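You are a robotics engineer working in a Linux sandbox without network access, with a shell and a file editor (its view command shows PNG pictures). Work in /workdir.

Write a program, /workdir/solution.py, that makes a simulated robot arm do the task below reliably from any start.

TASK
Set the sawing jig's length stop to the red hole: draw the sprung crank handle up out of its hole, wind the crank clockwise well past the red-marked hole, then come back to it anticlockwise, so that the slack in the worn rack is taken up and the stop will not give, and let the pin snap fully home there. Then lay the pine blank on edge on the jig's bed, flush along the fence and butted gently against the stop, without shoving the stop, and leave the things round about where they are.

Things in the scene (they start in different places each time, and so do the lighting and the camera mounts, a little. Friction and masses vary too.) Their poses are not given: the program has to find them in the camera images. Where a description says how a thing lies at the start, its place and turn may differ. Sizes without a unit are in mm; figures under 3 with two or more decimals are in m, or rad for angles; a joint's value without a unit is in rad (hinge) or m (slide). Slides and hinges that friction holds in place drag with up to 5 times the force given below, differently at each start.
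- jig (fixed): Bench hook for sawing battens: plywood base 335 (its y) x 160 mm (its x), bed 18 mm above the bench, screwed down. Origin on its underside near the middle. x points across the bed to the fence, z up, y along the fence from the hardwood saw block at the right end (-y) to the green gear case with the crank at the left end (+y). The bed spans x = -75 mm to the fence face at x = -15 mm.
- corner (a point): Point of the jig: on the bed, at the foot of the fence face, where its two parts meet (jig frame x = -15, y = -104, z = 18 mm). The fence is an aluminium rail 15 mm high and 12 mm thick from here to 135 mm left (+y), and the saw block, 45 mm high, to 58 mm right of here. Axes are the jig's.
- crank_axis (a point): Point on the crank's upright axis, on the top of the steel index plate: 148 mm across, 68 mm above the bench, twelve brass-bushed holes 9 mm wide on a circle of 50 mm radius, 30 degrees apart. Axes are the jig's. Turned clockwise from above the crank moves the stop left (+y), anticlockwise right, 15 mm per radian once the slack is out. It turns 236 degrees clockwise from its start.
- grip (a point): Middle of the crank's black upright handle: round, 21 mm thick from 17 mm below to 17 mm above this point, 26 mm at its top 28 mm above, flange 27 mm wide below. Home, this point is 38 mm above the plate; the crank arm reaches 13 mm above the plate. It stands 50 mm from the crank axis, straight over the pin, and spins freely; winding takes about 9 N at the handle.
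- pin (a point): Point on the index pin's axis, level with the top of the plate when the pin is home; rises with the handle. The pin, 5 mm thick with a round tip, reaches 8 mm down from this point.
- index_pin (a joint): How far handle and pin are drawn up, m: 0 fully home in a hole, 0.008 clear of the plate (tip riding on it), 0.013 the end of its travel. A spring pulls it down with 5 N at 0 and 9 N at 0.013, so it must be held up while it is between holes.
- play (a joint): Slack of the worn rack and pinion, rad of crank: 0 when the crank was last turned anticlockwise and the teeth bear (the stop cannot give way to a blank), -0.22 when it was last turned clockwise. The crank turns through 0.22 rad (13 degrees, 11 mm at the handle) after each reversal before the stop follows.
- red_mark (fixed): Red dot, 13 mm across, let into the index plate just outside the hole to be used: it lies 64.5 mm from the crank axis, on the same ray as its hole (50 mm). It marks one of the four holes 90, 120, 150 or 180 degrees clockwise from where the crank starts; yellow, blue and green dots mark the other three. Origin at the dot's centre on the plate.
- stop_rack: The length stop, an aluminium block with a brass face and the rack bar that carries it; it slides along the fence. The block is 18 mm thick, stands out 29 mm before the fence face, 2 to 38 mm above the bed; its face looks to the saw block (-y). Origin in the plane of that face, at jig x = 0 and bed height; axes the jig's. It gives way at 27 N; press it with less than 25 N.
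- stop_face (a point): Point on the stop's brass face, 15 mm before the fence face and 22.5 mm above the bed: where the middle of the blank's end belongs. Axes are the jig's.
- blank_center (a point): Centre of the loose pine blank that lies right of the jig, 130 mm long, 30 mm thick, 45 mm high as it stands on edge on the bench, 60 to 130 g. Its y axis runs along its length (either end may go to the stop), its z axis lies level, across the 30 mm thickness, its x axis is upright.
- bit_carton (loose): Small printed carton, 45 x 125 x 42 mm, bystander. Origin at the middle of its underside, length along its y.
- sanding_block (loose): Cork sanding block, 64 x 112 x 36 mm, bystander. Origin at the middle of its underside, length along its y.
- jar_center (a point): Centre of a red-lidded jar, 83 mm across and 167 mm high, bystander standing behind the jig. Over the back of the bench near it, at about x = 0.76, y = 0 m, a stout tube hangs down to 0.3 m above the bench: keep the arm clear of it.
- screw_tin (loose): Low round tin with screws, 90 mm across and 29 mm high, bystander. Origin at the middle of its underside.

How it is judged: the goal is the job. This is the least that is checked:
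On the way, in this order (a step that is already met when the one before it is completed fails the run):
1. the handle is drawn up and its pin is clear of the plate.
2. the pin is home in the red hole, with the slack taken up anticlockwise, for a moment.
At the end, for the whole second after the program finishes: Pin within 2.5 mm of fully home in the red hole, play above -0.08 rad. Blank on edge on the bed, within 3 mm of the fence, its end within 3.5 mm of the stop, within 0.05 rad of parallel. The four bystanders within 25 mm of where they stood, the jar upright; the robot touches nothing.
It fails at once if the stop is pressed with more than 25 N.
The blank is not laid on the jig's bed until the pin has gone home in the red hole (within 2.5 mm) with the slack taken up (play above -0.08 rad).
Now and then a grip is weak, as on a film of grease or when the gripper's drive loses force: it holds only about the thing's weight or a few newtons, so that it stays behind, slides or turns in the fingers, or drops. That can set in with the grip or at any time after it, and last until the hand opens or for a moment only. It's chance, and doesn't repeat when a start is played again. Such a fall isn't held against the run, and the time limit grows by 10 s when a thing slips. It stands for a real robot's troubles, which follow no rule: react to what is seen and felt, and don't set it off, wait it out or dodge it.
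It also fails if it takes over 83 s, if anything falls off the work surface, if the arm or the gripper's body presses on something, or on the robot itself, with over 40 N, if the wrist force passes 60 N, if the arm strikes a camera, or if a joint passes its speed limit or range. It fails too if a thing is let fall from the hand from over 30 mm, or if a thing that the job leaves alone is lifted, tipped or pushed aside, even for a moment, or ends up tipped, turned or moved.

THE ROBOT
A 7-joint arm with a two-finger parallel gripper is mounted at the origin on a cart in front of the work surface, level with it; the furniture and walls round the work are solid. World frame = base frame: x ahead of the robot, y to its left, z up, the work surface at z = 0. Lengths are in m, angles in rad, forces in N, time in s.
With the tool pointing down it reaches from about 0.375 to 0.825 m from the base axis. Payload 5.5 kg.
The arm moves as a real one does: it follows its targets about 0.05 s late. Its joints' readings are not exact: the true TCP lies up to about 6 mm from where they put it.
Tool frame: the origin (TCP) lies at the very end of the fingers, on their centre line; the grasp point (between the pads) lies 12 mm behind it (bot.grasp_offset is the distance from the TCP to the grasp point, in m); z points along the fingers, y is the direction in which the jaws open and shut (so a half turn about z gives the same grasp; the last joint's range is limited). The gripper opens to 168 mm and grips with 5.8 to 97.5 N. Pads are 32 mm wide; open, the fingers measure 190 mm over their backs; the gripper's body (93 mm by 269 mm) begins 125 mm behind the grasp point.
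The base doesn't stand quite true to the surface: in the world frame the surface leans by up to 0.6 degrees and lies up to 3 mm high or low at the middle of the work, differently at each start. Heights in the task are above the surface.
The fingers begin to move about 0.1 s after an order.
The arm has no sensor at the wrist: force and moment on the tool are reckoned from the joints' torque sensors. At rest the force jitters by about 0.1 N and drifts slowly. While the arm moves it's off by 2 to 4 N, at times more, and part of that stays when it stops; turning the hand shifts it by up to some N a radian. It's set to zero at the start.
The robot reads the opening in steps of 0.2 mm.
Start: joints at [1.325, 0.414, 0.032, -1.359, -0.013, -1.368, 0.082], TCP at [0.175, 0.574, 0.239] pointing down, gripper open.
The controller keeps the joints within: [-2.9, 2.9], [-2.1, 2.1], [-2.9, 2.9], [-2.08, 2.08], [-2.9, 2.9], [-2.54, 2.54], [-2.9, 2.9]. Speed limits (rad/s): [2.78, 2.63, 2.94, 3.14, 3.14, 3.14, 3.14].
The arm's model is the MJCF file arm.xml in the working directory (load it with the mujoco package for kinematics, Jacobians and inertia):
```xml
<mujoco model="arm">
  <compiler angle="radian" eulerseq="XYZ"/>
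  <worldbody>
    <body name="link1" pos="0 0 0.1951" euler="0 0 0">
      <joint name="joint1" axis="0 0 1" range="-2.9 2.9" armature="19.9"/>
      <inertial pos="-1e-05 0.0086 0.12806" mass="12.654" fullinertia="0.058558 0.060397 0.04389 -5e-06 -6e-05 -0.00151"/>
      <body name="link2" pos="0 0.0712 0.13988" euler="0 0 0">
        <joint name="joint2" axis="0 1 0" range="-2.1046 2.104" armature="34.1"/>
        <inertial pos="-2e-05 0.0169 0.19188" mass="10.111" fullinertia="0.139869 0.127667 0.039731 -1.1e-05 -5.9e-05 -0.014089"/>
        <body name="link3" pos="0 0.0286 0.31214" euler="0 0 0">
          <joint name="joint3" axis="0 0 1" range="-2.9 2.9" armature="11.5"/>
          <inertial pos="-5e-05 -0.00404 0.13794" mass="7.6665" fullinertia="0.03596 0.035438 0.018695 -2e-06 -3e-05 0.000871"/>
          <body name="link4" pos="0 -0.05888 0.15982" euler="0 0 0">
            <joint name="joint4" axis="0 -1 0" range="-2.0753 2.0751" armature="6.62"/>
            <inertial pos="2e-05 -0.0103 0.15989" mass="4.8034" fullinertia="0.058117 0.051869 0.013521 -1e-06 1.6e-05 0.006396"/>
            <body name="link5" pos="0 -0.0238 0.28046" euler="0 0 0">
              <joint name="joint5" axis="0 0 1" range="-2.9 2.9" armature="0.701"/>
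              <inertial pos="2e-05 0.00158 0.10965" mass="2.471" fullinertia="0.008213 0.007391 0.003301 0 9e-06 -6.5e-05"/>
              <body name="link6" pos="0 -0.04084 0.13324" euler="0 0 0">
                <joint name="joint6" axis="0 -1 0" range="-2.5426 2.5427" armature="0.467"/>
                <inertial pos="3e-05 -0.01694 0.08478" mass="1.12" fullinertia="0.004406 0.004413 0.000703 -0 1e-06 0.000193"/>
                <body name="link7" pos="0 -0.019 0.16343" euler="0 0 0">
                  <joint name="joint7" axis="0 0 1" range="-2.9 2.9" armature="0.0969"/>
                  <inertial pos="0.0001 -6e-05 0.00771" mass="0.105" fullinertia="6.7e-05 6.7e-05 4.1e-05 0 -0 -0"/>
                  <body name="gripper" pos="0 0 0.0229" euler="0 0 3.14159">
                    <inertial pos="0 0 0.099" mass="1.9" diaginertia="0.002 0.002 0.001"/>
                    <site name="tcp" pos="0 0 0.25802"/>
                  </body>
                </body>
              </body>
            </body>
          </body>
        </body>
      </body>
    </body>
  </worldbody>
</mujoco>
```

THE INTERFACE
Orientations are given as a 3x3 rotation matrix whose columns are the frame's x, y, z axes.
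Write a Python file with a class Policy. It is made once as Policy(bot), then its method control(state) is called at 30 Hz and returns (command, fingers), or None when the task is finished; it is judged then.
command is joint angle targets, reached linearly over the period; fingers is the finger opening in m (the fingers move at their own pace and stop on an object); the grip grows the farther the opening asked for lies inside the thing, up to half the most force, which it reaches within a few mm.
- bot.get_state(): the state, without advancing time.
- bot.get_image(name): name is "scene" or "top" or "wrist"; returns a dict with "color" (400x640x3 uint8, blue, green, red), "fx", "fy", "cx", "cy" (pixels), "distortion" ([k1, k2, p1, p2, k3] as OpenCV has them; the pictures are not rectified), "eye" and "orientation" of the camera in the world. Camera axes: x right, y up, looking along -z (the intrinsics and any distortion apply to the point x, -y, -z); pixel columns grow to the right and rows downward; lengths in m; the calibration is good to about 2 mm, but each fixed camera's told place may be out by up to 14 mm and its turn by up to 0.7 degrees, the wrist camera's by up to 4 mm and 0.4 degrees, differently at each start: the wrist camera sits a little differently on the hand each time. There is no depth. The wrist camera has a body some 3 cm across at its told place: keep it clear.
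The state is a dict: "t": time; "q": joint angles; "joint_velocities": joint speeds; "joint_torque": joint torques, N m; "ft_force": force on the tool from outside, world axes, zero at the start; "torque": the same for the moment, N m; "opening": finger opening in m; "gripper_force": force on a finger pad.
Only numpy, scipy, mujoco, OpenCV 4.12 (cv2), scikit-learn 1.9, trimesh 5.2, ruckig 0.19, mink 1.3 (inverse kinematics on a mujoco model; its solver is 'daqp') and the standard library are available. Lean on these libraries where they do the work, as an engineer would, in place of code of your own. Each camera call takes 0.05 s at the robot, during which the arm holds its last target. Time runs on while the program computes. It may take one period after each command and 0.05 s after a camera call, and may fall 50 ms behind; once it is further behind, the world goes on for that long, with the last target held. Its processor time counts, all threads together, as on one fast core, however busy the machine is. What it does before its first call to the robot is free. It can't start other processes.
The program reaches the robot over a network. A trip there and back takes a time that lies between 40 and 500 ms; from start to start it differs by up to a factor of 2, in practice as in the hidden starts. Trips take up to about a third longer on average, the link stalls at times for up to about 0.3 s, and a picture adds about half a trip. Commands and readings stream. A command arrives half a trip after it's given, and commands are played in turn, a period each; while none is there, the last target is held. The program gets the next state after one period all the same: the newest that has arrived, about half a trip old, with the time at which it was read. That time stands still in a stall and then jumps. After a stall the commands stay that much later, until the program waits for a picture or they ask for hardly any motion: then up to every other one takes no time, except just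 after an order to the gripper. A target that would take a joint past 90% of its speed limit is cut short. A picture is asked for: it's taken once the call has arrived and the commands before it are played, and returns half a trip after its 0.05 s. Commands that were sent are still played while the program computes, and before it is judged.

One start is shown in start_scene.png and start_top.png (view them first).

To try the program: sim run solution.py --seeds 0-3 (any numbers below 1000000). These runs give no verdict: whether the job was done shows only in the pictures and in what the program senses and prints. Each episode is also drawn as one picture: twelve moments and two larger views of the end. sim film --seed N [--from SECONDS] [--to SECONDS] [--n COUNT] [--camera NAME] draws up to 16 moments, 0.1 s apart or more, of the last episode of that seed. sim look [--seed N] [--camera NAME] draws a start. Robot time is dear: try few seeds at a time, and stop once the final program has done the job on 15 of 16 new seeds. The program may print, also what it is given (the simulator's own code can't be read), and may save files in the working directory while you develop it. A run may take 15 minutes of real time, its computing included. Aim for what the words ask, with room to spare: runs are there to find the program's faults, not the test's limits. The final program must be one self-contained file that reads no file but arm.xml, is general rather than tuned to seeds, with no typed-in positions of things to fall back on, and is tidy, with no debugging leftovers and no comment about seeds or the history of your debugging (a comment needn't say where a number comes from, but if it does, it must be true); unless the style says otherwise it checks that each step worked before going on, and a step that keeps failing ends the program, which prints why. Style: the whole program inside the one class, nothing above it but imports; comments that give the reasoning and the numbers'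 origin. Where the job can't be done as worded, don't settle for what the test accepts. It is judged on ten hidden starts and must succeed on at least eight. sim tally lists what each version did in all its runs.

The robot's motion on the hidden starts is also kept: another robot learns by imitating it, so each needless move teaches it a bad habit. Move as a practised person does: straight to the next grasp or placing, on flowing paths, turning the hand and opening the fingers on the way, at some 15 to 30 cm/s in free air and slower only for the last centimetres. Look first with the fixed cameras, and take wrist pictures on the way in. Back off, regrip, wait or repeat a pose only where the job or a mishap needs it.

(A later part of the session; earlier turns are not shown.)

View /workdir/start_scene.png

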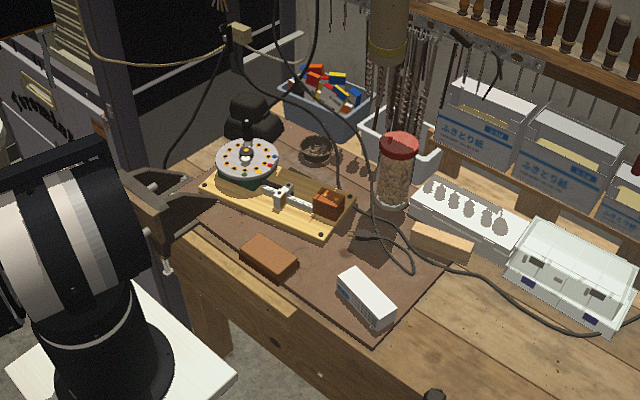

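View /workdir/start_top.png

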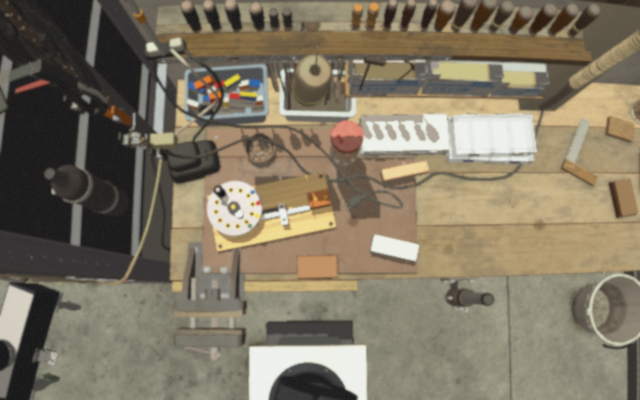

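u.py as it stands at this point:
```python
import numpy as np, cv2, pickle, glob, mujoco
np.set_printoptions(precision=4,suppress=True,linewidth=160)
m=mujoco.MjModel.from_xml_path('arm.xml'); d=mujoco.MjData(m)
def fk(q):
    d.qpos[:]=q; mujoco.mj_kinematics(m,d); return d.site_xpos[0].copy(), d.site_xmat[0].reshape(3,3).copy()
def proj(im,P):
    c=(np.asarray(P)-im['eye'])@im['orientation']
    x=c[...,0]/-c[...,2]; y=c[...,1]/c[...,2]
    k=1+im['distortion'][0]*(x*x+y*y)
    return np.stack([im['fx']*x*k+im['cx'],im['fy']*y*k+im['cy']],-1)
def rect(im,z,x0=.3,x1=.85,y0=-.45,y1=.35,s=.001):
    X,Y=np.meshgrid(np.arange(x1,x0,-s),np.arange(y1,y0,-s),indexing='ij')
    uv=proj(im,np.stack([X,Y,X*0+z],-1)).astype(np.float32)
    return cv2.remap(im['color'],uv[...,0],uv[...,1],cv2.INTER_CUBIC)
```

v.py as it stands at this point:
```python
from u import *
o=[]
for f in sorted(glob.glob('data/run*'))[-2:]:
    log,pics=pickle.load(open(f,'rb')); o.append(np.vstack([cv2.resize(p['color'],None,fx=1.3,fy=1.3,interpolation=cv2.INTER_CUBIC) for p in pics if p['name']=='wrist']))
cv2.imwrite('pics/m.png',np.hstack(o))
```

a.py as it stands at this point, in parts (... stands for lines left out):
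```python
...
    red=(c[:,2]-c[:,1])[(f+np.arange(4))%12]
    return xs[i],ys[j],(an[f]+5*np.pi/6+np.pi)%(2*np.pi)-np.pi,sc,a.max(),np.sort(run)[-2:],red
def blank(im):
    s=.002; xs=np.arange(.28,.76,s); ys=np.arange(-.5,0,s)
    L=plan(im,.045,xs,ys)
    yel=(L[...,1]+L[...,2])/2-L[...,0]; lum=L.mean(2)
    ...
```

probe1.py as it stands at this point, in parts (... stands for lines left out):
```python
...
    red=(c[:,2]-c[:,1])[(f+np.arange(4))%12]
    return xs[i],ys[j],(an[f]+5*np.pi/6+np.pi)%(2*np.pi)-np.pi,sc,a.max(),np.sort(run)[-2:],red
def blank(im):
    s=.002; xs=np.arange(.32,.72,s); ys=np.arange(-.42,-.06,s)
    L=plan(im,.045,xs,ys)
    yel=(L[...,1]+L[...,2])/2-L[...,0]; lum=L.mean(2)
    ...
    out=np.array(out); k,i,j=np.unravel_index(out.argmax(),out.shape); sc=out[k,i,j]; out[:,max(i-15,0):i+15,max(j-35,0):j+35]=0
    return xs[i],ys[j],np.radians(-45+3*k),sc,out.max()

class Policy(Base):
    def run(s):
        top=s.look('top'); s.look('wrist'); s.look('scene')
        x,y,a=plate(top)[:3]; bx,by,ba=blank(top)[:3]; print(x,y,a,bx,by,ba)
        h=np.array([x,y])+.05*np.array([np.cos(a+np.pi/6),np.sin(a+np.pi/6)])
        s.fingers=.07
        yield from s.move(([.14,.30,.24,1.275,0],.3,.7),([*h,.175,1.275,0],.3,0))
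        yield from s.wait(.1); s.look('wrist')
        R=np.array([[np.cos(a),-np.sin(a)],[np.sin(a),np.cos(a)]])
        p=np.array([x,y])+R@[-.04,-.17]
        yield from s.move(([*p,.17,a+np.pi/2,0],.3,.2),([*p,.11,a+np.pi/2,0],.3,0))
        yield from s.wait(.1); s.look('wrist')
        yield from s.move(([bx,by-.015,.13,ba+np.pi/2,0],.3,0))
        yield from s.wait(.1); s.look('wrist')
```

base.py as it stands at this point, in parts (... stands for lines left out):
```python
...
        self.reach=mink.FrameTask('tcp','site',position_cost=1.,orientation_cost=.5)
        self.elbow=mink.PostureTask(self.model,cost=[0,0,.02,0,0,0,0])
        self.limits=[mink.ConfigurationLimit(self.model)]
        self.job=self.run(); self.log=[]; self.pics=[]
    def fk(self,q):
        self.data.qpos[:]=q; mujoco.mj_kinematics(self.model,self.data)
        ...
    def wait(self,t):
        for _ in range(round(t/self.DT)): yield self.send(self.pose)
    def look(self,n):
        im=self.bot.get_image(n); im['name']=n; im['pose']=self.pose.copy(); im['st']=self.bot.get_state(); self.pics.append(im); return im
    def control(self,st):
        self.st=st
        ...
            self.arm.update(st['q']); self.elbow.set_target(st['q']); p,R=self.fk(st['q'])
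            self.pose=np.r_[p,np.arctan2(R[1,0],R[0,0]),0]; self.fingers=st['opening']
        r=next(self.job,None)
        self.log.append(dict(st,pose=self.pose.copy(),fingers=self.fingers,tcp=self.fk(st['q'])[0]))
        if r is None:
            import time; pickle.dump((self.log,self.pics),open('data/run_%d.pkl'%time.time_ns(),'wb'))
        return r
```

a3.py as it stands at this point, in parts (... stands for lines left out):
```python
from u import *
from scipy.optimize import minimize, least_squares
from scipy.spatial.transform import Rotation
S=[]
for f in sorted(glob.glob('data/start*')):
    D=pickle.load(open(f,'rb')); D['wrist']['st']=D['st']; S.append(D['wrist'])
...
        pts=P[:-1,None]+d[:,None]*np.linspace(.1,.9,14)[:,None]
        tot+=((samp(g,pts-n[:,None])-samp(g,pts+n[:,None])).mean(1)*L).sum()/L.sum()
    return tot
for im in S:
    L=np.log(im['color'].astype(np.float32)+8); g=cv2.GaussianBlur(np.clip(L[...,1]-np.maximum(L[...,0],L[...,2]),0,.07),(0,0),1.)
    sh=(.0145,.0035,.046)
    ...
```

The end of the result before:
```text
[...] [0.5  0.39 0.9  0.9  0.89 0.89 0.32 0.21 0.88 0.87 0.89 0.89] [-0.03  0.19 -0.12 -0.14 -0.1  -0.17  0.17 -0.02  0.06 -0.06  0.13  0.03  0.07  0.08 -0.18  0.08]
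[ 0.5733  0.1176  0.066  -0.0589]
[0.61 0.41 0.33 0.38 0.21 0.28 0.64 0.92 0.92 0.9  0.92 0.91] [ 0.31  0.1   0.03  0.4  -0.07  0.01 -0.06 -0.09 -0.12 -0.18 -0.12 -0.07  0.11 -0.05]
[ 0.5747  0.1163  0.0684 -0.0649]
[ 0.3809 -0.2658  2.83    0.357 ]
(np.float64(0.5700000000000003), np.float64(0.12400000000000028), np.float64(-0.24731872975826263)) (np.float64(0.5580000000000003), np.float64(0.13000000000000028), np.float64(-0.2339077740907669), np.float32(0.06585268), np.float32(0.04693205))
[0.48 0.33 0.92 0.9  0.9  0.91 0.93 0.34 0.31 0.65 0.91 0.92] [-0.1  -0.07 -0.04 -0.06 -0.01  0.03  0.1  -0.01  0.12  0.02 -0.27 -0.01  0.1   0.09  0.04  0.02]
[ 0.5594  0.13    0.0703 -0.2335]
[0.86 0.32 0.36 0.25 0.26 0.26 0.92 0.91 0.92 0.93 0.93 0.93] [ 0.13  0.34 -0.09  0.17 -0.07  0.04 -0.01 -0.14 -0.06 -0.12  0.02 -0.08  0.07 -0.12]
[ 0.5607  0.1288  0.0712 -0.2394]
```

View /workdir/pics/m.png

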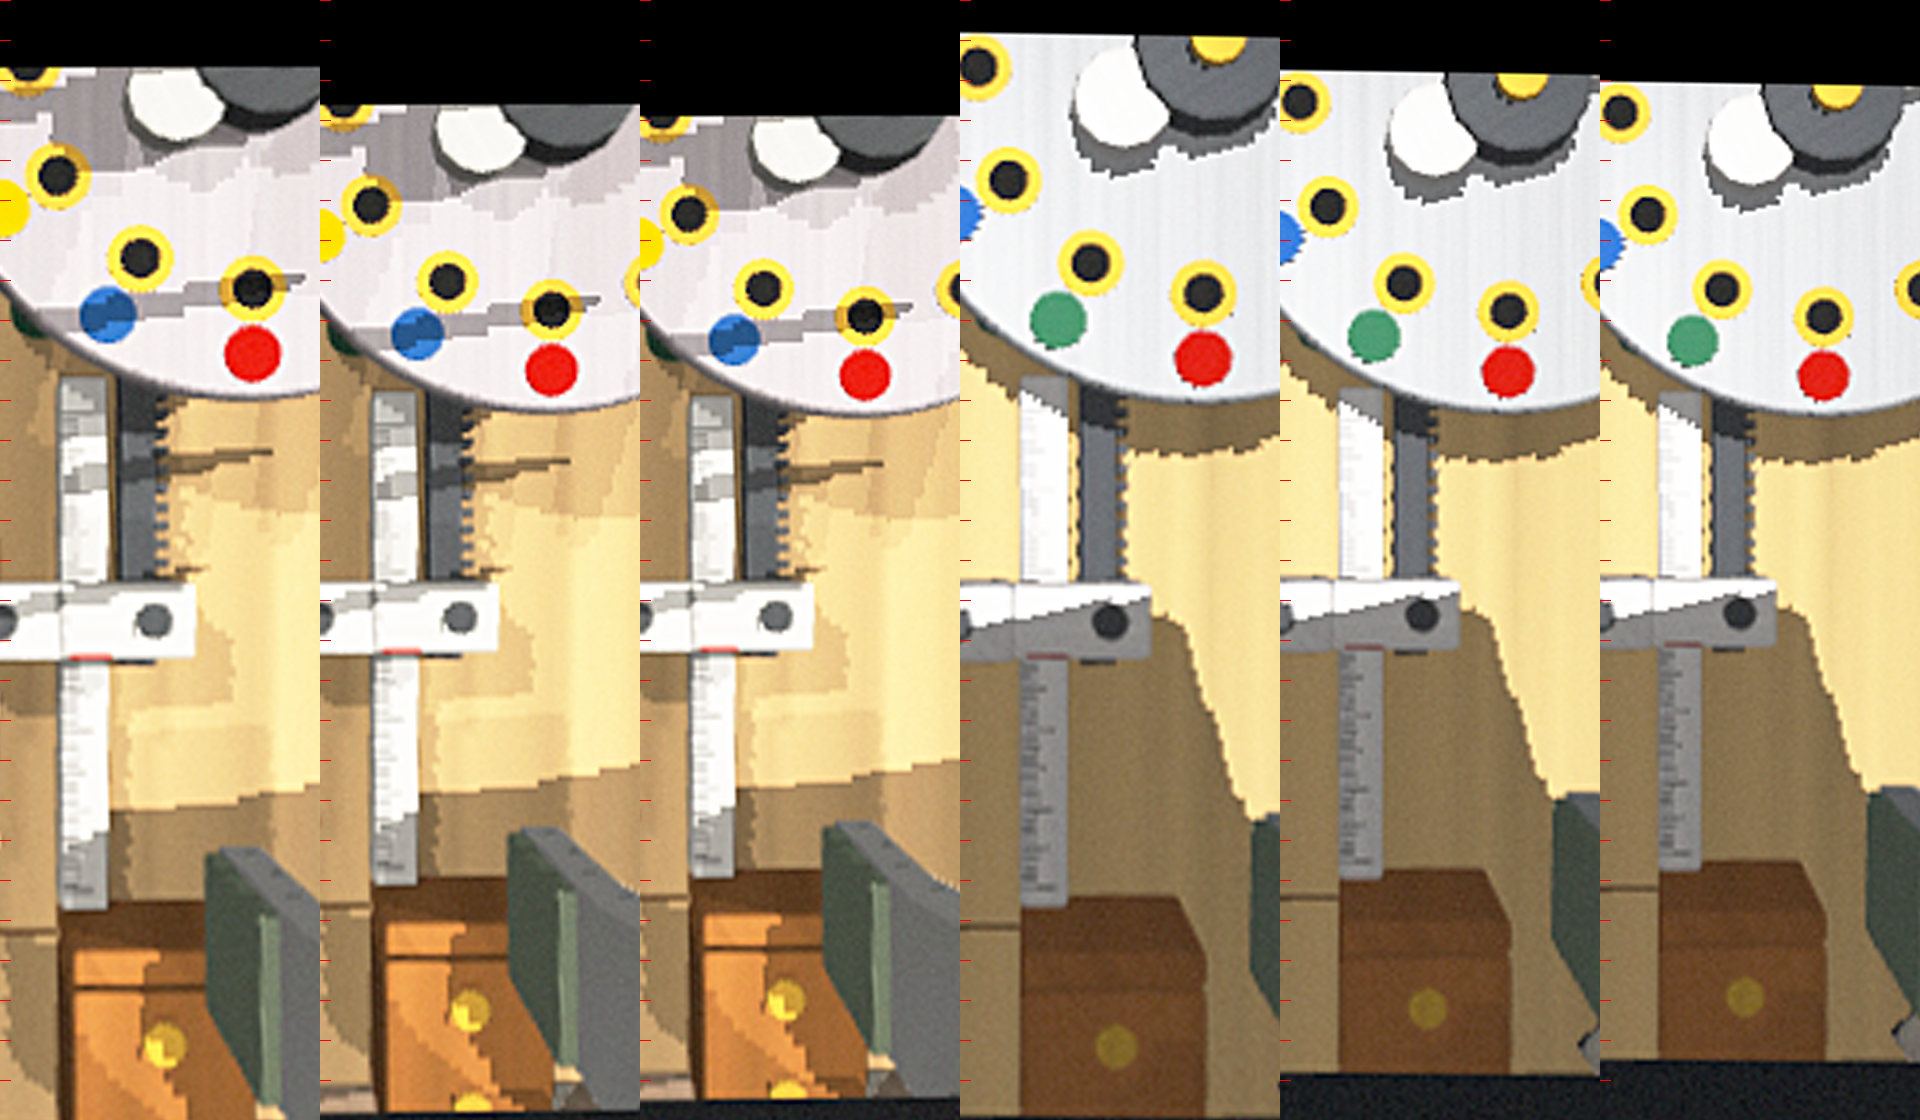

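```bash
cd /workdir; python - <<'E'
a=open('a.py').read(); u=open('u.py').read(); a3=open('a3.py').read(); a4=open('a4.py').read()
det=a[a.index('def plan'):a.index('ims=[]')].replace("xs=np.arange(.28,.76,s); ys=np.arange(-.5,0,s)","xs=np.arange(.32,.72,s); ys=np.arange(-.42,-.06,s)")
b=open('base.py').read()
b=b.replace("self.log=[]; self.pics=[]","self.log=[]; self.pics=[]; import time; self.f=open('data/log_%d.pkl'%time.time_ns(),'wb'); self.tag=''")
b=b.replace("self.pics.append(im); return im","pickle.dump(im,self.f); return im")
b=b[:b.index("        if r is None:")].replace("tcp=self.fk(st['q'])[0]","tcp=self.fk(st['q'])[0],tag=self.tag")+"        pickle.dump(self.log[-1],self.f); self.f.flush()\n        return r\n"
open('probe2.py','w').write(b+u+det+'from scipy.optimize import minimize, least_squares\nfrom scipy.ndimage import map_coordinates\n'+a3[a3.index('def samp'):a3.index('for im in S:')]+a4[a4.index('def calib'):a4.index('o=[]\nfor f')]+'''
class Policy(Base):
    def run(s):
        top=s.look('top'); c=calib(s.look('wrist'))
        x,y,a,_,_,_,red=plate(top); k=3-red.argmax()
        e=lambda a:np.array([np.cos(a),np.sin(a),0])
        h=np.array([x,y,.17])+.02*e(a+np.pi/6)-[0,.01,0]
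        s.fingers=.11; T=.21; s.tag='go'
        yield from s.move(([.14,.30,.24,1.275,0],.3,.7),([*h,1.275,-T],.3,0))
        im=fix(s.look('wrist'),c); p=plate(im); X=fine(im,np.array([p[0],p[1],.068,a])); print(c,X,k)
        a0=X[3]+np.pi/6
        g=X[:3]+.05*e(a0)+[0,0,.038-.0115]
        s.fingers=.045; s.tag='down'
        yield from s.move(([*g[:2],.15,1.275,-T],.2,.3),([*g,1.275,-T],.15,0))
        s.tag='close'; s.fingers=.012
        yield from s.wait(1.0)
        s.look('wrist');s.look('top')
        P=s.pose.copy(); s.tag='stiff'
        yield from s.move((P+[*(.001*e(a0)),0,0],.005,0)); yield from s.wait(.4)
        yield from s.move((P-[*(.001*e(a0)),0,0],.005,0)); yield from s.wait(.4)
        yield from s.move((P,.005,0)); yield from s.wait(.4)
        s.tag='lift'
        yield from s.move((P+[0,0,.0105,0,0],.03,0)); yield from s.wait(.5)
        C=s.pose-[*(.05*e(a0)),0,0]; tgt=np.radians(90+30*k); s.tag='cw'
        tr=s.profile((tgt+.44)*.05,.06,.3)
        for t in np.arange(0,tr.duration+.04,s.DT): yield s.send(C+[*(.05*e(a0-tr.at_time(min(t,tr.duration))[0][0]/.05)),0,0])
        s.tag='ccw'
        tr=s.profile((.44)*.05,.03,.3)
        for t in np.arange(0,tr.duration+.04,s.DT): yield s.send(C+[*(.05*e(a0-tgt-.44+tr.at_time(min(t,tr.duration))[0][0]/.05)),0,0])
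        yield from s.wait(.5); s.tag='lower'
        yield from s.move((s.pose-[0,0,.0105,0,0],.02,0)); yield from s.wait(.5)
        s.tag='open'; s.fingers=.06; yield from s.wait(.6)
        yield from s.move((s.pose+[0,0,.07,0,0],.2,0)); s.look('wrist')
        yield from s.move((s.pose+[0,-.06,0,0,0],.2,0)); s.look('wrist')
''')
E
cat > pl.py <<'E'
from u import *
import sys
def load(f):
    o=[];F=open(f,'rb')
    while 1:
        try:o.append(pickle.load(F))
        except Exception:break
    return [x for x in o if 'color' not in x],[x for x in o if 'color' in x]
if __name__=='__main__':
    f=sorted(glob.glob('data/log*'))[int(sys.argv[1])]; log,pics=load(f); st=int(sys.argv[2]); t0=float(sys.argv[3]); t1=float(sys.argv[4])
    np.set_printoptions(precision=1,floatmode='fixed')
    for l in log[::st]:
        if t0<=l['t']<=t1: print('%.2f %-7s'%(l['t'],l['tag']),l['pose'][:3]*1e3,(l['tcp']-l['pose'][:3])*1e3,l['ft_force'],'%.1f %.1f %.1f'%(l['fingers']*1e3,l['opening']*1e3,l['gripper_force']))
E
sim run probe2.py --seeds 15; python pl.py -1 3 0 99
```

```text
seed 15: ran (19.66 s, 0.19 s of it while the program computed)
  peaks (forces smoothed over 0.04 s; joint_speed as a share of its limit): {'wrist_N': 32.23, 'joint_speed': 0.35}
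  printed:
    [0.93 0.33 0.94 0.93 0.92 0.92 0.75 0.9  0.91 0.49 0.9  0.9 ] [-0.04  0.04 -0.04  0.03  0.   -0.04  0.09  0.02  0.06 -0.07 -0.28  0.09  0.08 -0.05  0.03  0.04 -0.   -0.06  0.04  0.  ]
    [-1.8149  4.0766  4.675   0.0262] [ 0.5821  0.1701  0.0657 -0.2231] 1
seed 15 drawn, picture: /workdir/pics/film_6_15.png
1 run
0.00 go      [174.8 573.7 238.0] [ 0.0  0.0 -0.0] [0.0 0.0 0.0] 110.0 167.7 0.0
0.73 go      [174.6 572.2 238.0] [0.2 1.6 0.4] [ 0.4 -0.0 -0.2] 110.0 167.7 0.0
0.83 go      [173.7 565.3 238.1] [1.1 8.5 0.4] [ 0.5 -0.1 -0.4] 110.0 167.7 0.0
0.93 go      [171.9 550.8 238.2] [ 2.9 22.7  1.0] [-0.3  0.2  0.3] 110.0 158.8 0.0
1.02 go      [169.0 528.4 238.3] [ 4.8 41.5  0.2] [ 0.4  2.4 -0.2] 110.0 140.4 0.0
1.13 go      [165.5 500.5 238.5] [ 6.1 55.0 -1.5] [-0.9  2.1  1.1] 110.0 117.4 0.0
1.22 go      [161.7 470.8 238.8] [ 8.0 67.4 -1.8] [-1.1  1.5  2.2] 110.0 111.2 0.0
1.31 go      [157.9 441.0 239.0] [ 8.6 72.7 -1.5] [-0.9  2.1  1.1] 110.0 110.2 0.0
1.41 go      [154.2 411.3 239.2] [ 8.6 72.4 -0.7] [-2.0  0.0  1.4] 110.0 110.1 0.0
1.51 go      [152.0 381.0 239.2] [ 7.0 72.5  0.4] [-1.8  0.4  2.9] 110.0 110.1 0.0
1.62 go      [155.3 350.3 238.3] [-0.5 68.7  1.7] [-0.9  1.0  1.5] 110.0 110.1 0.0
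1.71 go      [166.5 321.9 236.3] [-14.5  72.3   3.7] [-0.0  1.3  3.2] 110.0 110.1 0.0
1.81 go      [186.2 298.8 233.1] [-34.5  65.0   6.5] [-3.2  0.5  2.1] 110.0 110.1 0.0
1.92 go      [212.0 282.2 229.1] [-52.6  49.6   9.4] [-4.6 -1.1  1.5] 110.0 110.1 0.0
2.03 go      [240.2 271.4 224.8] [-60.7  31.8  11.5] [-3.3 -1.3  0.9] 110.0 110.1 0.0
2.11 go      [268.7 263.1 220.5] [-70.4  26.1  13.6] [-3.5 -1.2  1.5] 110.0 110.1 0.0
2.23 go      [297.3 254.9 216.1] [-65.2  18.7  13.5] [-1.0 -0.9  3.4] 110.0 110.1 0.0
2.33 go      [325.8 246.7 211.8] [-63.7  15.5  11.6] [-1.4 -0.6  1.5] 110.0 110.1 0.0
2.42 go      [354.3 238.6 207.5] [-68.5  17.1  11.9] [-1.3  1.2  2.4] 110.0 110.1 0.0
2.52 go      [382.9 230.4 203.1] [-66.3  16.7  11.4] [-1.3 -0.9  0.9] 110.0 110.1 0.0
2.62 go      [411.4 222.2 198.8] [-66.5  16.8  11.5] [-0.9  0.4 -0.3] 110.0 110.1 0.0
2.73 go      [439.9 214.0 194.5] [-64.2  16.3  11.2] [-1.7 -0.4  3.2] 110.0 110.1 0.0
2.83 go      [468.5 205.9 190.1] [-66.7  17.1  11.7] [-0.5  0.2  1.3] 110.0 110.1 0.0
2.92 go      [497.0 197.7 185.8] [-66.8  17.3  11.8] [-1.6  0.4  0.6] 110.0 110.1 0.0
3.02 go      [525.5 189.5 181.5] [-66.8  17.5  11.9] [-1.9 -0.9  2.5] 110.0 110.1 0.0
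3.13 go      [552.9 181.7 177.3] [-63.3  16.6  11.5] [-2.0  0.4  0.8] 110.0 110.1 0.0
3.23 go      [575.6 175.1 173.9] [-58.9  16.1  11.2] [-0.3  1.4  0.7] 110.0 110.1 0.0
3.33 go      [591.0 170.7 171.5] [-41.9  12.2   9.2] [-1.4 -1.2  0.9] 110.0 110.1 0.0
3.39 go      [598.9 168.5 170.3] [-34.8  10.0   7.9] [0.1 1.0 1.1] 110.0 110.1 0.0
3.39 go      [601.0 167.9 170.0] [-37.0  10.6   8.2] [0.1 1.0 1.1] 110.0 110.1 0.0
3.63 down    [601.1 167.8 170.0] [-7.4  0.9  0.8] [-2.9  1.6  1.9] 45.0 110.1 0.0
4.09 down    [602.3 168.5 169.2] [-1.0 -0.0  1.8] [-1.7  0.8  1.5] 45.0 110.1 0.0
4.18 down    [607.1 171.4 165.8] [-5.9 -3.1  5.0] [-1.5  0.7  1.4] 45.0 110.1 0.0
4.29 down    [615.0 176.1 160.3] [-13.9  -8.0   9.6] [-2.8  0.5  1.7] 45.0 99.7 0.0
4.39 down    [623.1 180.9 154.6] [-19.5 -12.2  13.5] [-2.7  0.1  2.4] 45.0 79.2 0.0
4.49 down    [628.4 184.0 148.5] [-17.8 -12.4  15.1] [-2.6 -0.2  2.5] 45.0 57.4 0.0
4.58 down    [629.9 184.9 139.3] [-10.7  -7.7  17.6] [-1.1 -0.2  1.1] 45.0 46.8 0.0
4.69 down    [629.9 184.9 125.8] [-3.2 -1.6 22.8] [-0.1 -0.3  1.0] 45.0 45.3 0.0
4.79 down    [629.9 184.9 111.1] [ 0.9  0.9 30.7] [-0.9  1.3  2.1] 45.0 45.1 0.0
4.89 down    [629.9 184.9  99.1] [ 3.0  0.7 33.4] [0.5 0.4 2.9] 45.0 44.9 0.0
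4.97 down    [629.9 184.9  93.3] [ 1.8 -0.4 28.4] [-1.6  0.4  2.9] 45.0 44.9 0.0
5.07 down    [629.9 184.9  92.2] [ 0.1 -0.5 13.8] [-0.4 -0.7  2.6] 45.0 44.9 0.0
5.17 close   [629.9 184.9  92.2] [-1.1 -0.4  2.0] [ 1.0 -1.4  1.3] 12.0 44.9 0.0
5.28 close   [629.9 184.9  92.2] [-1.1 -0.2 -2.0] [-1.0 -0.7  0.4] 12.0 44.9 0.0
5.39 close   [629.9 184.9  92.2] [-0.8 -0.0 -1.9] [-1.0 -0.5  1.4] 12.0 44.9 0.0
5.47 close   [629.9 184.9  92.2] [-0.9 -0.0 -1.9] [-1.0 -0.3  1.4] 12.0 36.1 0.0
5.58 close   [629.9 184.9  92.2] [-0.3  0.0 -1.6] [-0.6 -1.2  2.1] 12.0 24.2 48.7
5.68 close   [629.9 184.9  92.2] [-0.2  0.1 -1.1] [-1.5 -2.1 -4.7] 12.0 24.2 48.7
5.79 close   [629.9 184.9  92.2] [-0.1  0.1 -0.9] [-3.2 -1.8 -5.3] 12.0 24.2 48.8
5.89 close   [629.9 184.9  92.2] [-0.0  0.1 -0.6] [-4.1 -2.7 -5.0] 12.0 24.2 48.8
5.99 close   [629.9 184.9  92.2] [ 0.0  0.2 -0.4] [-4.7 -2.6 -5.1] 12.0 24.2 48.8
6.09 close   [629.9 184.9  92.2] [ 0.1  0.1 -0.3] [-5.4 -2.4 -5.1] 12.0 24.2 48.8
6.89 stiff   [630.0 185.0  92.2] [-0.3  0.2 -0.1] [-2.7 -2.3 -4.8] 12.0 24.2 48.8
7.02 stiff   [630.5 185.1  92.2] [-0.7  0.0 -0.1] [-2.6 -2.0 -4.7] 12.0 24.2 48.8
7.12 stiff   [630.9 185.2  92.2] [-1.1 -0.1 -0.1] [-2.5 -2.2 -4.8] 12.0 24.2 48.8
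7.22 stiff   [630.9 185.2  92.2] [-1.2 -0.0 -0.0] [-1.6 -2.9 -4.8] 12.0 24.2 48.8
7.33 stiff   [630.9 185.2  92.2] [-0.9  0.1  0.5] [-4.7 -3.1 -5.2] 12.0 24.2 48.8
7.42 stiff   [630.9 185.2  92.2] [-0.8  0.1  0.7] [-5.7 -3.0 -5.4] 12.0 24.2 48.8
7.53 stiff   [630.9 185.2  92.2] [-0.7  0.2  0.7] [-6.3 -2.9 -5.1] 12.0 24.2 48.8
7.62 stiff   [630.7 185.2  92.2] [-0.6  0.2  0.7] [-6.1 -3.0 -5.2] 12.0 24.2 48.8
7.72 stiff   [630.2 185.0  92.2] [-0.1  0.3  0.7] [-6.2 -3.0 -5.1] 12.0 24.2 48.8
7.82 stiff   [629.7 184.9  92.2] [0.3 0.5 0.7] [-6.1 -3.0 -5.1] 12.0 24.2 48.8
7.92 stiff   [629.3 184.7  92.2] [0.8 0.6 0.8] [-6.1 -2.9 -4.9] 12.0 24.2 48.8
8.03 stiff   [628.9 184.6  92.2] [1.2 0.7 0.7] [-6.2 -2.9 -5.0] 12.0 24.2 48.8
8.12 stiff   [628.9 184.6  92.2] [1.2 0.7 0.8] [-6.2 -2.9 -5.2] 12.0 24.2 48.8
8.22 stiff   [628.9 184.6  92.2] [0.9 0.7 0.6] [-3.3 -3.0 -3.8] 12.0 24.2 48.8
8.32 stiff   [628.9 184.6  92.2] [0.5 0.6 0.5] [ 0.8 -3.0 -3.8] 12.0 24.2 48.8
8.41 stiff   [628.9 184.6  92.2] [0.5 0.5 0.5] [ 1.3 -2.9 -4.4] 12.0 24.2 48.8
8.48 stiff   [629.1 184.7  92.2] [0.3 0.2 0.5] [ 2.0 -2.3 -3.8] 12.0 24.2 48.8
8.62 stiff   [629.6 184.8  92.2] [-0.3 -0.0  0.4] [ 2.4 -1.4 -3.8] 12.0 24.2 48.8
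8.68 stiff   [629.9 184.9  92.2] [-0.6 -0.1  0.3] [ 2.5 -1.3 -3.9] 12.0 24.2 48.8
8.68 stiff   [629.9 184.9  92.2] [-0.6 -0.1  0.3] [ 2.5 -1.3 -3.9] 12.0 24.2 48.8
8.92 stiff   [629.9 184.9  92.2] [-0.6 -0.2  0.3] [ 2.5 -1.4 -3.9] 12.0 24.2 48.8
9.00 stiff   [629.9 184.9  92.2] [-0.6 -0.1  0.3] [ 2.4 -1.3 -3.7] 12.0 24.2 48.8
9.12 stiff   [629.9 184.9  92.2] [-0.6 -0.2  0.3] [ 2.5 -1.3 -3.9] 12.0 24.2 48.8
9.18 lift    [629.9 184.9  92.4] [-0.6 -0.1  0.1] [ 2.4 -1.2 -3.8] 12.0 24.2 48.8
9.18 lift    [629.9 184.9  94.6] [-0.6 -0.1 -2.1] [ 2.4 -1.2 -3.8] 12.0 24.2 48.8
9.43 lift    [629.9 184.9  97.6] [-0.3 -0.0 -4.8] [-1.7 -1.1 -4.7] 12.0 24.2 48.8
9.52 lift    [629.9 184.9 100.6] [-0.2 -0.0 -7.9] [-2.4 -1.4 -3.7] 12.0 24.2 48.8
9.62 lift    [629.9 184.9 102.6] [  0.0   0.0 -10.0] [-4.7 -1.2 -5.5] 12.0 24.2 48.8
9.72 lift    [629.9 184.9 102.7] [-0.2  0.1 -9.1] [-3.0 -2.7 -5.3] 12.0 24.2 48.8
9.82 lift    [629.9 184.9 102.7] [-0.3  0.4 -7.4] [-1.5 -4.0 -6.6] 12.0 24.2 48.8
9.93 lift    [629.9 184.9 102.7] [-0.4  0.4 -3.7] [-0.6 -2.7 -6.7] 12.0 24.2 48.8
10.03 lift    [629.9 184.9 102.7] [-0.3  0.3 -0.7] [-2.4 -2.5 -6.0] 12.0 24.2 48.8
10.12 lift    [629.9 184.9 102.7] [-0.2  0.2 -0.1] [-3.5 -1.5 -5.8] 12.0 24.2 48.8
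10.19 cw      [629.9 184.9 102.7] [-0.2  0.1 -0.1] [-3.5 -1.0 -5.8] 12.0 24.2 48.8
10.32 cw      [630.0 184.7 102.7] [-0.2  0.3 -0.0] [-3.7 -0.6 -5.6] 12.0 24.2 48.8
10.42 cw      [630.5 183.0 102.7] [-0.7  1.9 -0.1] [-3.9 -0.3 -5.8] 12.0 24.2 48.8
10.53 cw      [631.4 178.9 102.7] [-1.6  6.1 -0.1] [-4.1 -0.2 -5.7] 12.0 24.2 48.8
10.60 cw      [632.0 173.2 102.7] [-2.2 11.6 -0.0] [-4.3  0.7 -5.6] 12.0 24.2 48.8
10.72 cw      [632.0 167.2 102.7] [-1.6 14.2  0.1] [-3.4  1.9 -7.9] 12.0 24.2 48.8
10.81 cw      [631.3 161.2 102.7] [ 0.3 14.5  0.3] [-5.9  2.4 -8.5] 12.0 24.2 48.8
10.92 cw      [629.9 155.4 102.7] [ 2.3 13.4  0.2] [-10.2   9.5  -7.5] 12.0 24.2 48.8
10.94 cw      [627.8 149.8 102.7] [ 4.6 17.5  0.3] [-11.3   8.9  -6.9] 12.0 24.2 48.8
11.11 cw      [625.0 144.5 102.7] [ 6.6 14.3  0.5] [-11.0   8.7  -7.4] 12.0 24.2 48.7
11.22 cw      [621.7 139.5 102.7] [ 9.9 18.8  0.8] [-9.8 10.8 -6.6] 12.0 24.2 48.8
11.32 cw      [617.7 135.0 102.7] [11.9 18.5  0.6] [-2.6  9.7 -6.4] 12.0 24.2 48.8
11.40 cw      [613.2 131.0 102.7] [14.5 17.6  0.9] [-1.1  8.2 -8.6] 12.0 24.2 48.8
11.50 cw      [608.3 127.5 102.7] [16.6 15.5  1.1] [  0.0  10.4 -10.9] 12.0 24.2 48.8
11.62 cw      [603.0 124.7 102.7] [17.6 12.2  1.1] [  0.4   9.7 -10.5] 12.0 24.2 48.8
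11.72 cw      [597.5 122.5 102.7] [19.2 10.1  1.1] [  2.5   9.5 -13.8] 12.0 24.2 48.8
11.82 cw      [591.6 121.0 102.7] [20.9  8.0  1.1] [  4.6   9.5 -14.1] 12.0 24.2 48.8
11.93 cw      [585.7 120.3 102.7] [21.5  5.3  1.1] [  3.8   9.0 -14.7] 12.0 24.2 48.8
12.02 cw      [579.7 120.2 102.7] [22.7  3.0  1.2] [  4.6   7.6 -15.8] 12.0 24.2 48.8
12.11 cw      [573.7 120.8 102.7] [23.6  0.5  1.2] [  3.8   7.4 -16.3] 12.0 24.2 48.8
12.19 cw      [567.9 122.2 102.7] [24.7 -2.0  1.2] [  6.8   6.3 -16.1] 12.0 24.2 48.8
12.32 cw      [562.3 124.3 102.7] [22.7 -5.1  1.3] [  8.1   7.7 -18.2] 12.0 24.2 48.8
12.43 cw      [557.1 126.9 102.7] [22.2 -8.2  1.2] [  9.1  12.2 -21.5] 12.0 24.2 48.8
12.52 cw      [553.3 129.3 102.7] [ 20.9 -10.7   1.1] [  9.6  11.8 -25.0] 12.0 24.2 48.8
12.62 cw      [551.6 130.5 102.7] [ 16.7 -10.5   1.2] [ 11.5  10.5 -24.8] 12.0 24.2 48.8
12.72 cw      [551.4 130.7 102.7] [11.9 -8.5  1.3] [ 12.8   8.1 -26.1] 12.0 24.2 48.8
12.82 ccw     [551.4 130.7 102.7] [ 7.7 -6.2  1.4] [ 13.3   7.0 -27.9] 12.0 24.2 48.8
12.92 ccw     [551.8 130.4 102.7] [ 4.2 -3.7  1.6] [ 12.0   5.9 -26.4] 12.0 24.2 48.8
13.02 ccw     [553.6 129.1 102.7] [ 1.5 -1.7  1.6] [ 11.8   4.7 -25.9] 12.0 24.2 48.8
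13.10 ccw     [556.1 127.5 102.7] [-0.9 -0.1  1.6] [ 12.1   4.6 -25.4] 12.0 24.2 48.8
13.22 ccw     [558.7 126.0 102.7] [-3.5  1.4  1.6] [ 11.4   4.7 -25.9] 12.0 24.2 48.8
13.32 ccw     [561.4 124.6 102.7] [-5.0  2.4  1.9] [  2.3   6.6 -29.4] 12.0 24.2 48.8
13.39 ccw     [564.2 123.5 102.7] [-6.6  2.8  1.8] [  1.2   7.6 -27.6] 12.0 24.2 48.8
13.47 ccw     [567.0 122.5 102.7] [-7.3  2.7  1.7] [  1.5   8.9 -25.4] 12.0 24.2 48.8
13.62 ccw     [569.6 121.7 102.7] [-6.1  1.7  1.6] [ -0.5   7.3 -24.3] 12.0 24.2 48.8
13.72 ccw     [570.9 121.4 102.7] [-4.8  1.0  1.6] [ -1.1   6.5 -24.7] 12.0 24.2 48.8
13.82 ccw     [571.1 121.4 102.7] [-4.0  0.5  1.4] [ -7.1   8.3 -21.1] 12.0 24.2 48.8
13.88 ccw     [571.1 121.4 102.7] [-2.6  0.1  1.2] [ -8.7   7.7 -18.7] 12.0 24.2 48.8
14.02 ccw     [571.1 121.4 102.7] [-0.9 -0.2  1.2] [ -8.2   7.5 -17.1] 12.0 24.2 48.8
14.11 ccw     [571.1 121.4 102.7] [-0.9 -0.2  1.2] [ -8.4   7.8 -17.1] 12.0 24.2 48.8
14.22 ccw     [571.1 121.4 102.7] [-0.9 -0.2  1.2] [ -8.4   7.6 -17.3] 12.0 24.2 48.8
14.31 ccw     [571.1 121.4 102.7] [-0.9 -0.2  1.2] [ -8.6   7.6 -17.3] 12.0 24.2 48.8
14.42 lower   [571.1 121.4 102.1] [-0.9 -0.2  1.8] [ -8.5   7.7 -17.3] 12.0 24.2 48.8
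14.49 lower   [571.1 121.4 100.1] [-0.9 -0.2  3.8] [ -8.5   7.8 -17.3] 12.0 24.2 48.8
14.62 lower   [571.1 121.4  98.1] [-0.9 -0.2  5.8] [ -8.4   7.7 -17.4] 12.0 24.2 48.8
14.72 lower   [571.1 121.4  96.1] [-1.1 -0.3  7.2] [-7.9  4.5 -8.0] 12.0 24.2 48.8
14.82 lower   [571.1 121.4  94.1] [-0.9 -0.3  8.1] [-8.4  4.7 -6.9] 12.0 24.2 48.8
14.91 lower   [571.1 121.4  92.4] [ 0.0 -0.3  8.8] [-9.7  3.5 -6.6] 12.0 24.2 48.8
15.02 lower   [571.1 121.4  92.2] [ 0.3 -0.5  6.9] [-8.6  2.9 -5.8] 12.0 24.2 48.8
15.12 lower   [571.1 121.4  92.2] [ 0.3 -0.5  4.8] [-8.1  4.0 -6.0] 12.0 24.2 48.8
15.19 lower   [571.1 121.4  92.2] [ 0.2 -0.5  3.9] [-7.9  3.8 -6.4] 12.0 24.2 48.8
15.32 lower   [571.1 121.4  92.2] [ 0.3 -0.5  3.7] [-8.0  4.1 -6.1] 12.0 24.2 48.8
15.42 lower   [571.1 121.4  92.2] [ 0.2 -0.5  3.7] [-7.9  4.0 -6.1] 12.0 24.2 48.8
15.51 open    [571.1 121.4  92.2] [ 0.2 -0.5  3.7] [-8.0  4.1 -6.0] 60.0 24.2 48.8
15.60 open    [571.1 121.4  92.2] [ 0.2 -0.5  3.7] [-7.8  4.0 -6.0] 60.0 24.2 48.8
15.72 open    [571.1 121.4  92.2] [ 0.2 -0.5  3.7] [-8.0  4.0 -6.0] 60.0 24.2 48.8
15.81 open    [571.1 121.4  92.2] [ 0.5 -0.6  3.8] [-2.9  0.5  0.5] 60.0 25.9 0.4
15.93 open    [571.1 121.4  92.2] [ 2.6 -0.8  4.0] [-1.5  0.8  1.6] 60.0 46.3 0.0
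16.01 open    [571.1 121.4  92.2] [ 2.8 -0.7  3.6] [-1.6  0.8  2.8] 60.0 57.4 0.0
16.12 open    [571.1 121.4  92.2] [ 1.7 -0.6  2.1] [-1.1  0.6  2.0] 60.0 59.8 0.0
16.23 open    [571.1 121.4  93.8] [ 0.7 -0.6 -0.7] [-0.6  0.9  1.4] 60.0 60.0 0.0
16.32 open    [571.1 121.4 100.6] [ 0.4 -0.5 -8.1] [-0.7  0.4  1.7] 60.0 60.0 0.0
16.43 open    [571.1 121.4 114.1] [  0.3  -0.5 -21.6] [-1.0  0.5  1.8] 60.0 60.0 0.0
16.52 open    [571.1 121.4 130.8] [ -1.4  -0.5 -37.5] [-1.3 -0.6 -0.4] 60.0 60.0 0.0
16.62 open    [571.1 121.4 146.6] [ -4.0   0.1 -44.9] [-2.4  1.1  0.0] 60.0 60.0 0.0
16.73 open    [571.1 121.4 157.5] [ -1.5   0.2 -35.9] [-0.6 -1.4  1.0] 60.0 60.0 0.0
16.82 open    [571.1 121.4 161.7] [  0.0   0.4 -21.3] [-0.8  1.0  2.3] 60.0 60.0 0.0
16.90 open    [571.1 121.4 162.2] [  0.7   0.4 -10.3] [-0.2 -1.1  1.6] 60.0 60.0 0.0
17.29 open    [571.1 120.7 162.2] [0.3 0.3 0.5] [-0.8  0.6  0.8] 60.0 60.0 0.0
17.39 open    [571.1 116.0 162.2] [0.3 4.9 0.5] [-1.1  0.0  0.6] 60.0 60.0 0.0
17.51 open    [571.1 104.9 162.2] [ 0.2 16.0  0.5] [-1.0  0.2  0.6] 60.0 60.0 0.0
17.60 open    [571.1  90.1 162.2] [-0.2 29.8  0.4] [-2.2  2.9  1.5] 60.0 60.0 0.0
17.71 open    [571.1  75.6 162.2] [ 0.1 34.6  0.3] [-1.0  0.8  1.4] 60.0 60.0 0.0
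17.79 open    [571.1  65.5 162.2] [ 0.7 31.1  0.2] [-2.2  1.4  1.0] 60.0 60.0 0.0
17.89 open    [571.1  61.8 162.2] [ 0.8 17.5  0.1] [-0.2 -0.0  2.7] 60.0 60.0 0.0
17.98 open    [571.1  61.4 162.2] [0.6 5.8 0.0] [-1.4  0.4  1.8] 60.0 60.0 0.0
```

View /workdir/pics/film_6_15.png

```bash
cd /workdir; cat > v.py <<'E'
from pl import *
log,pics=load(sorted(glob.glob('data/log*'))[int(sys.argv[1])])
I=[cv2.resize(p['color'],None,fx=1.4,fy=1.4,interpolation=cv2.INTER_CUBIC) for p in pics[int(sys.argv[2]):]]
if len(I)%2: I.append(I[0]*0)
cv2.imwrite('pics/m.png',np.vstack([np.hstack(I[i:i+2]) for i in range(0,len(I),2)]))
E
python v.py -1 2
```

View /workdir/pics/m.png

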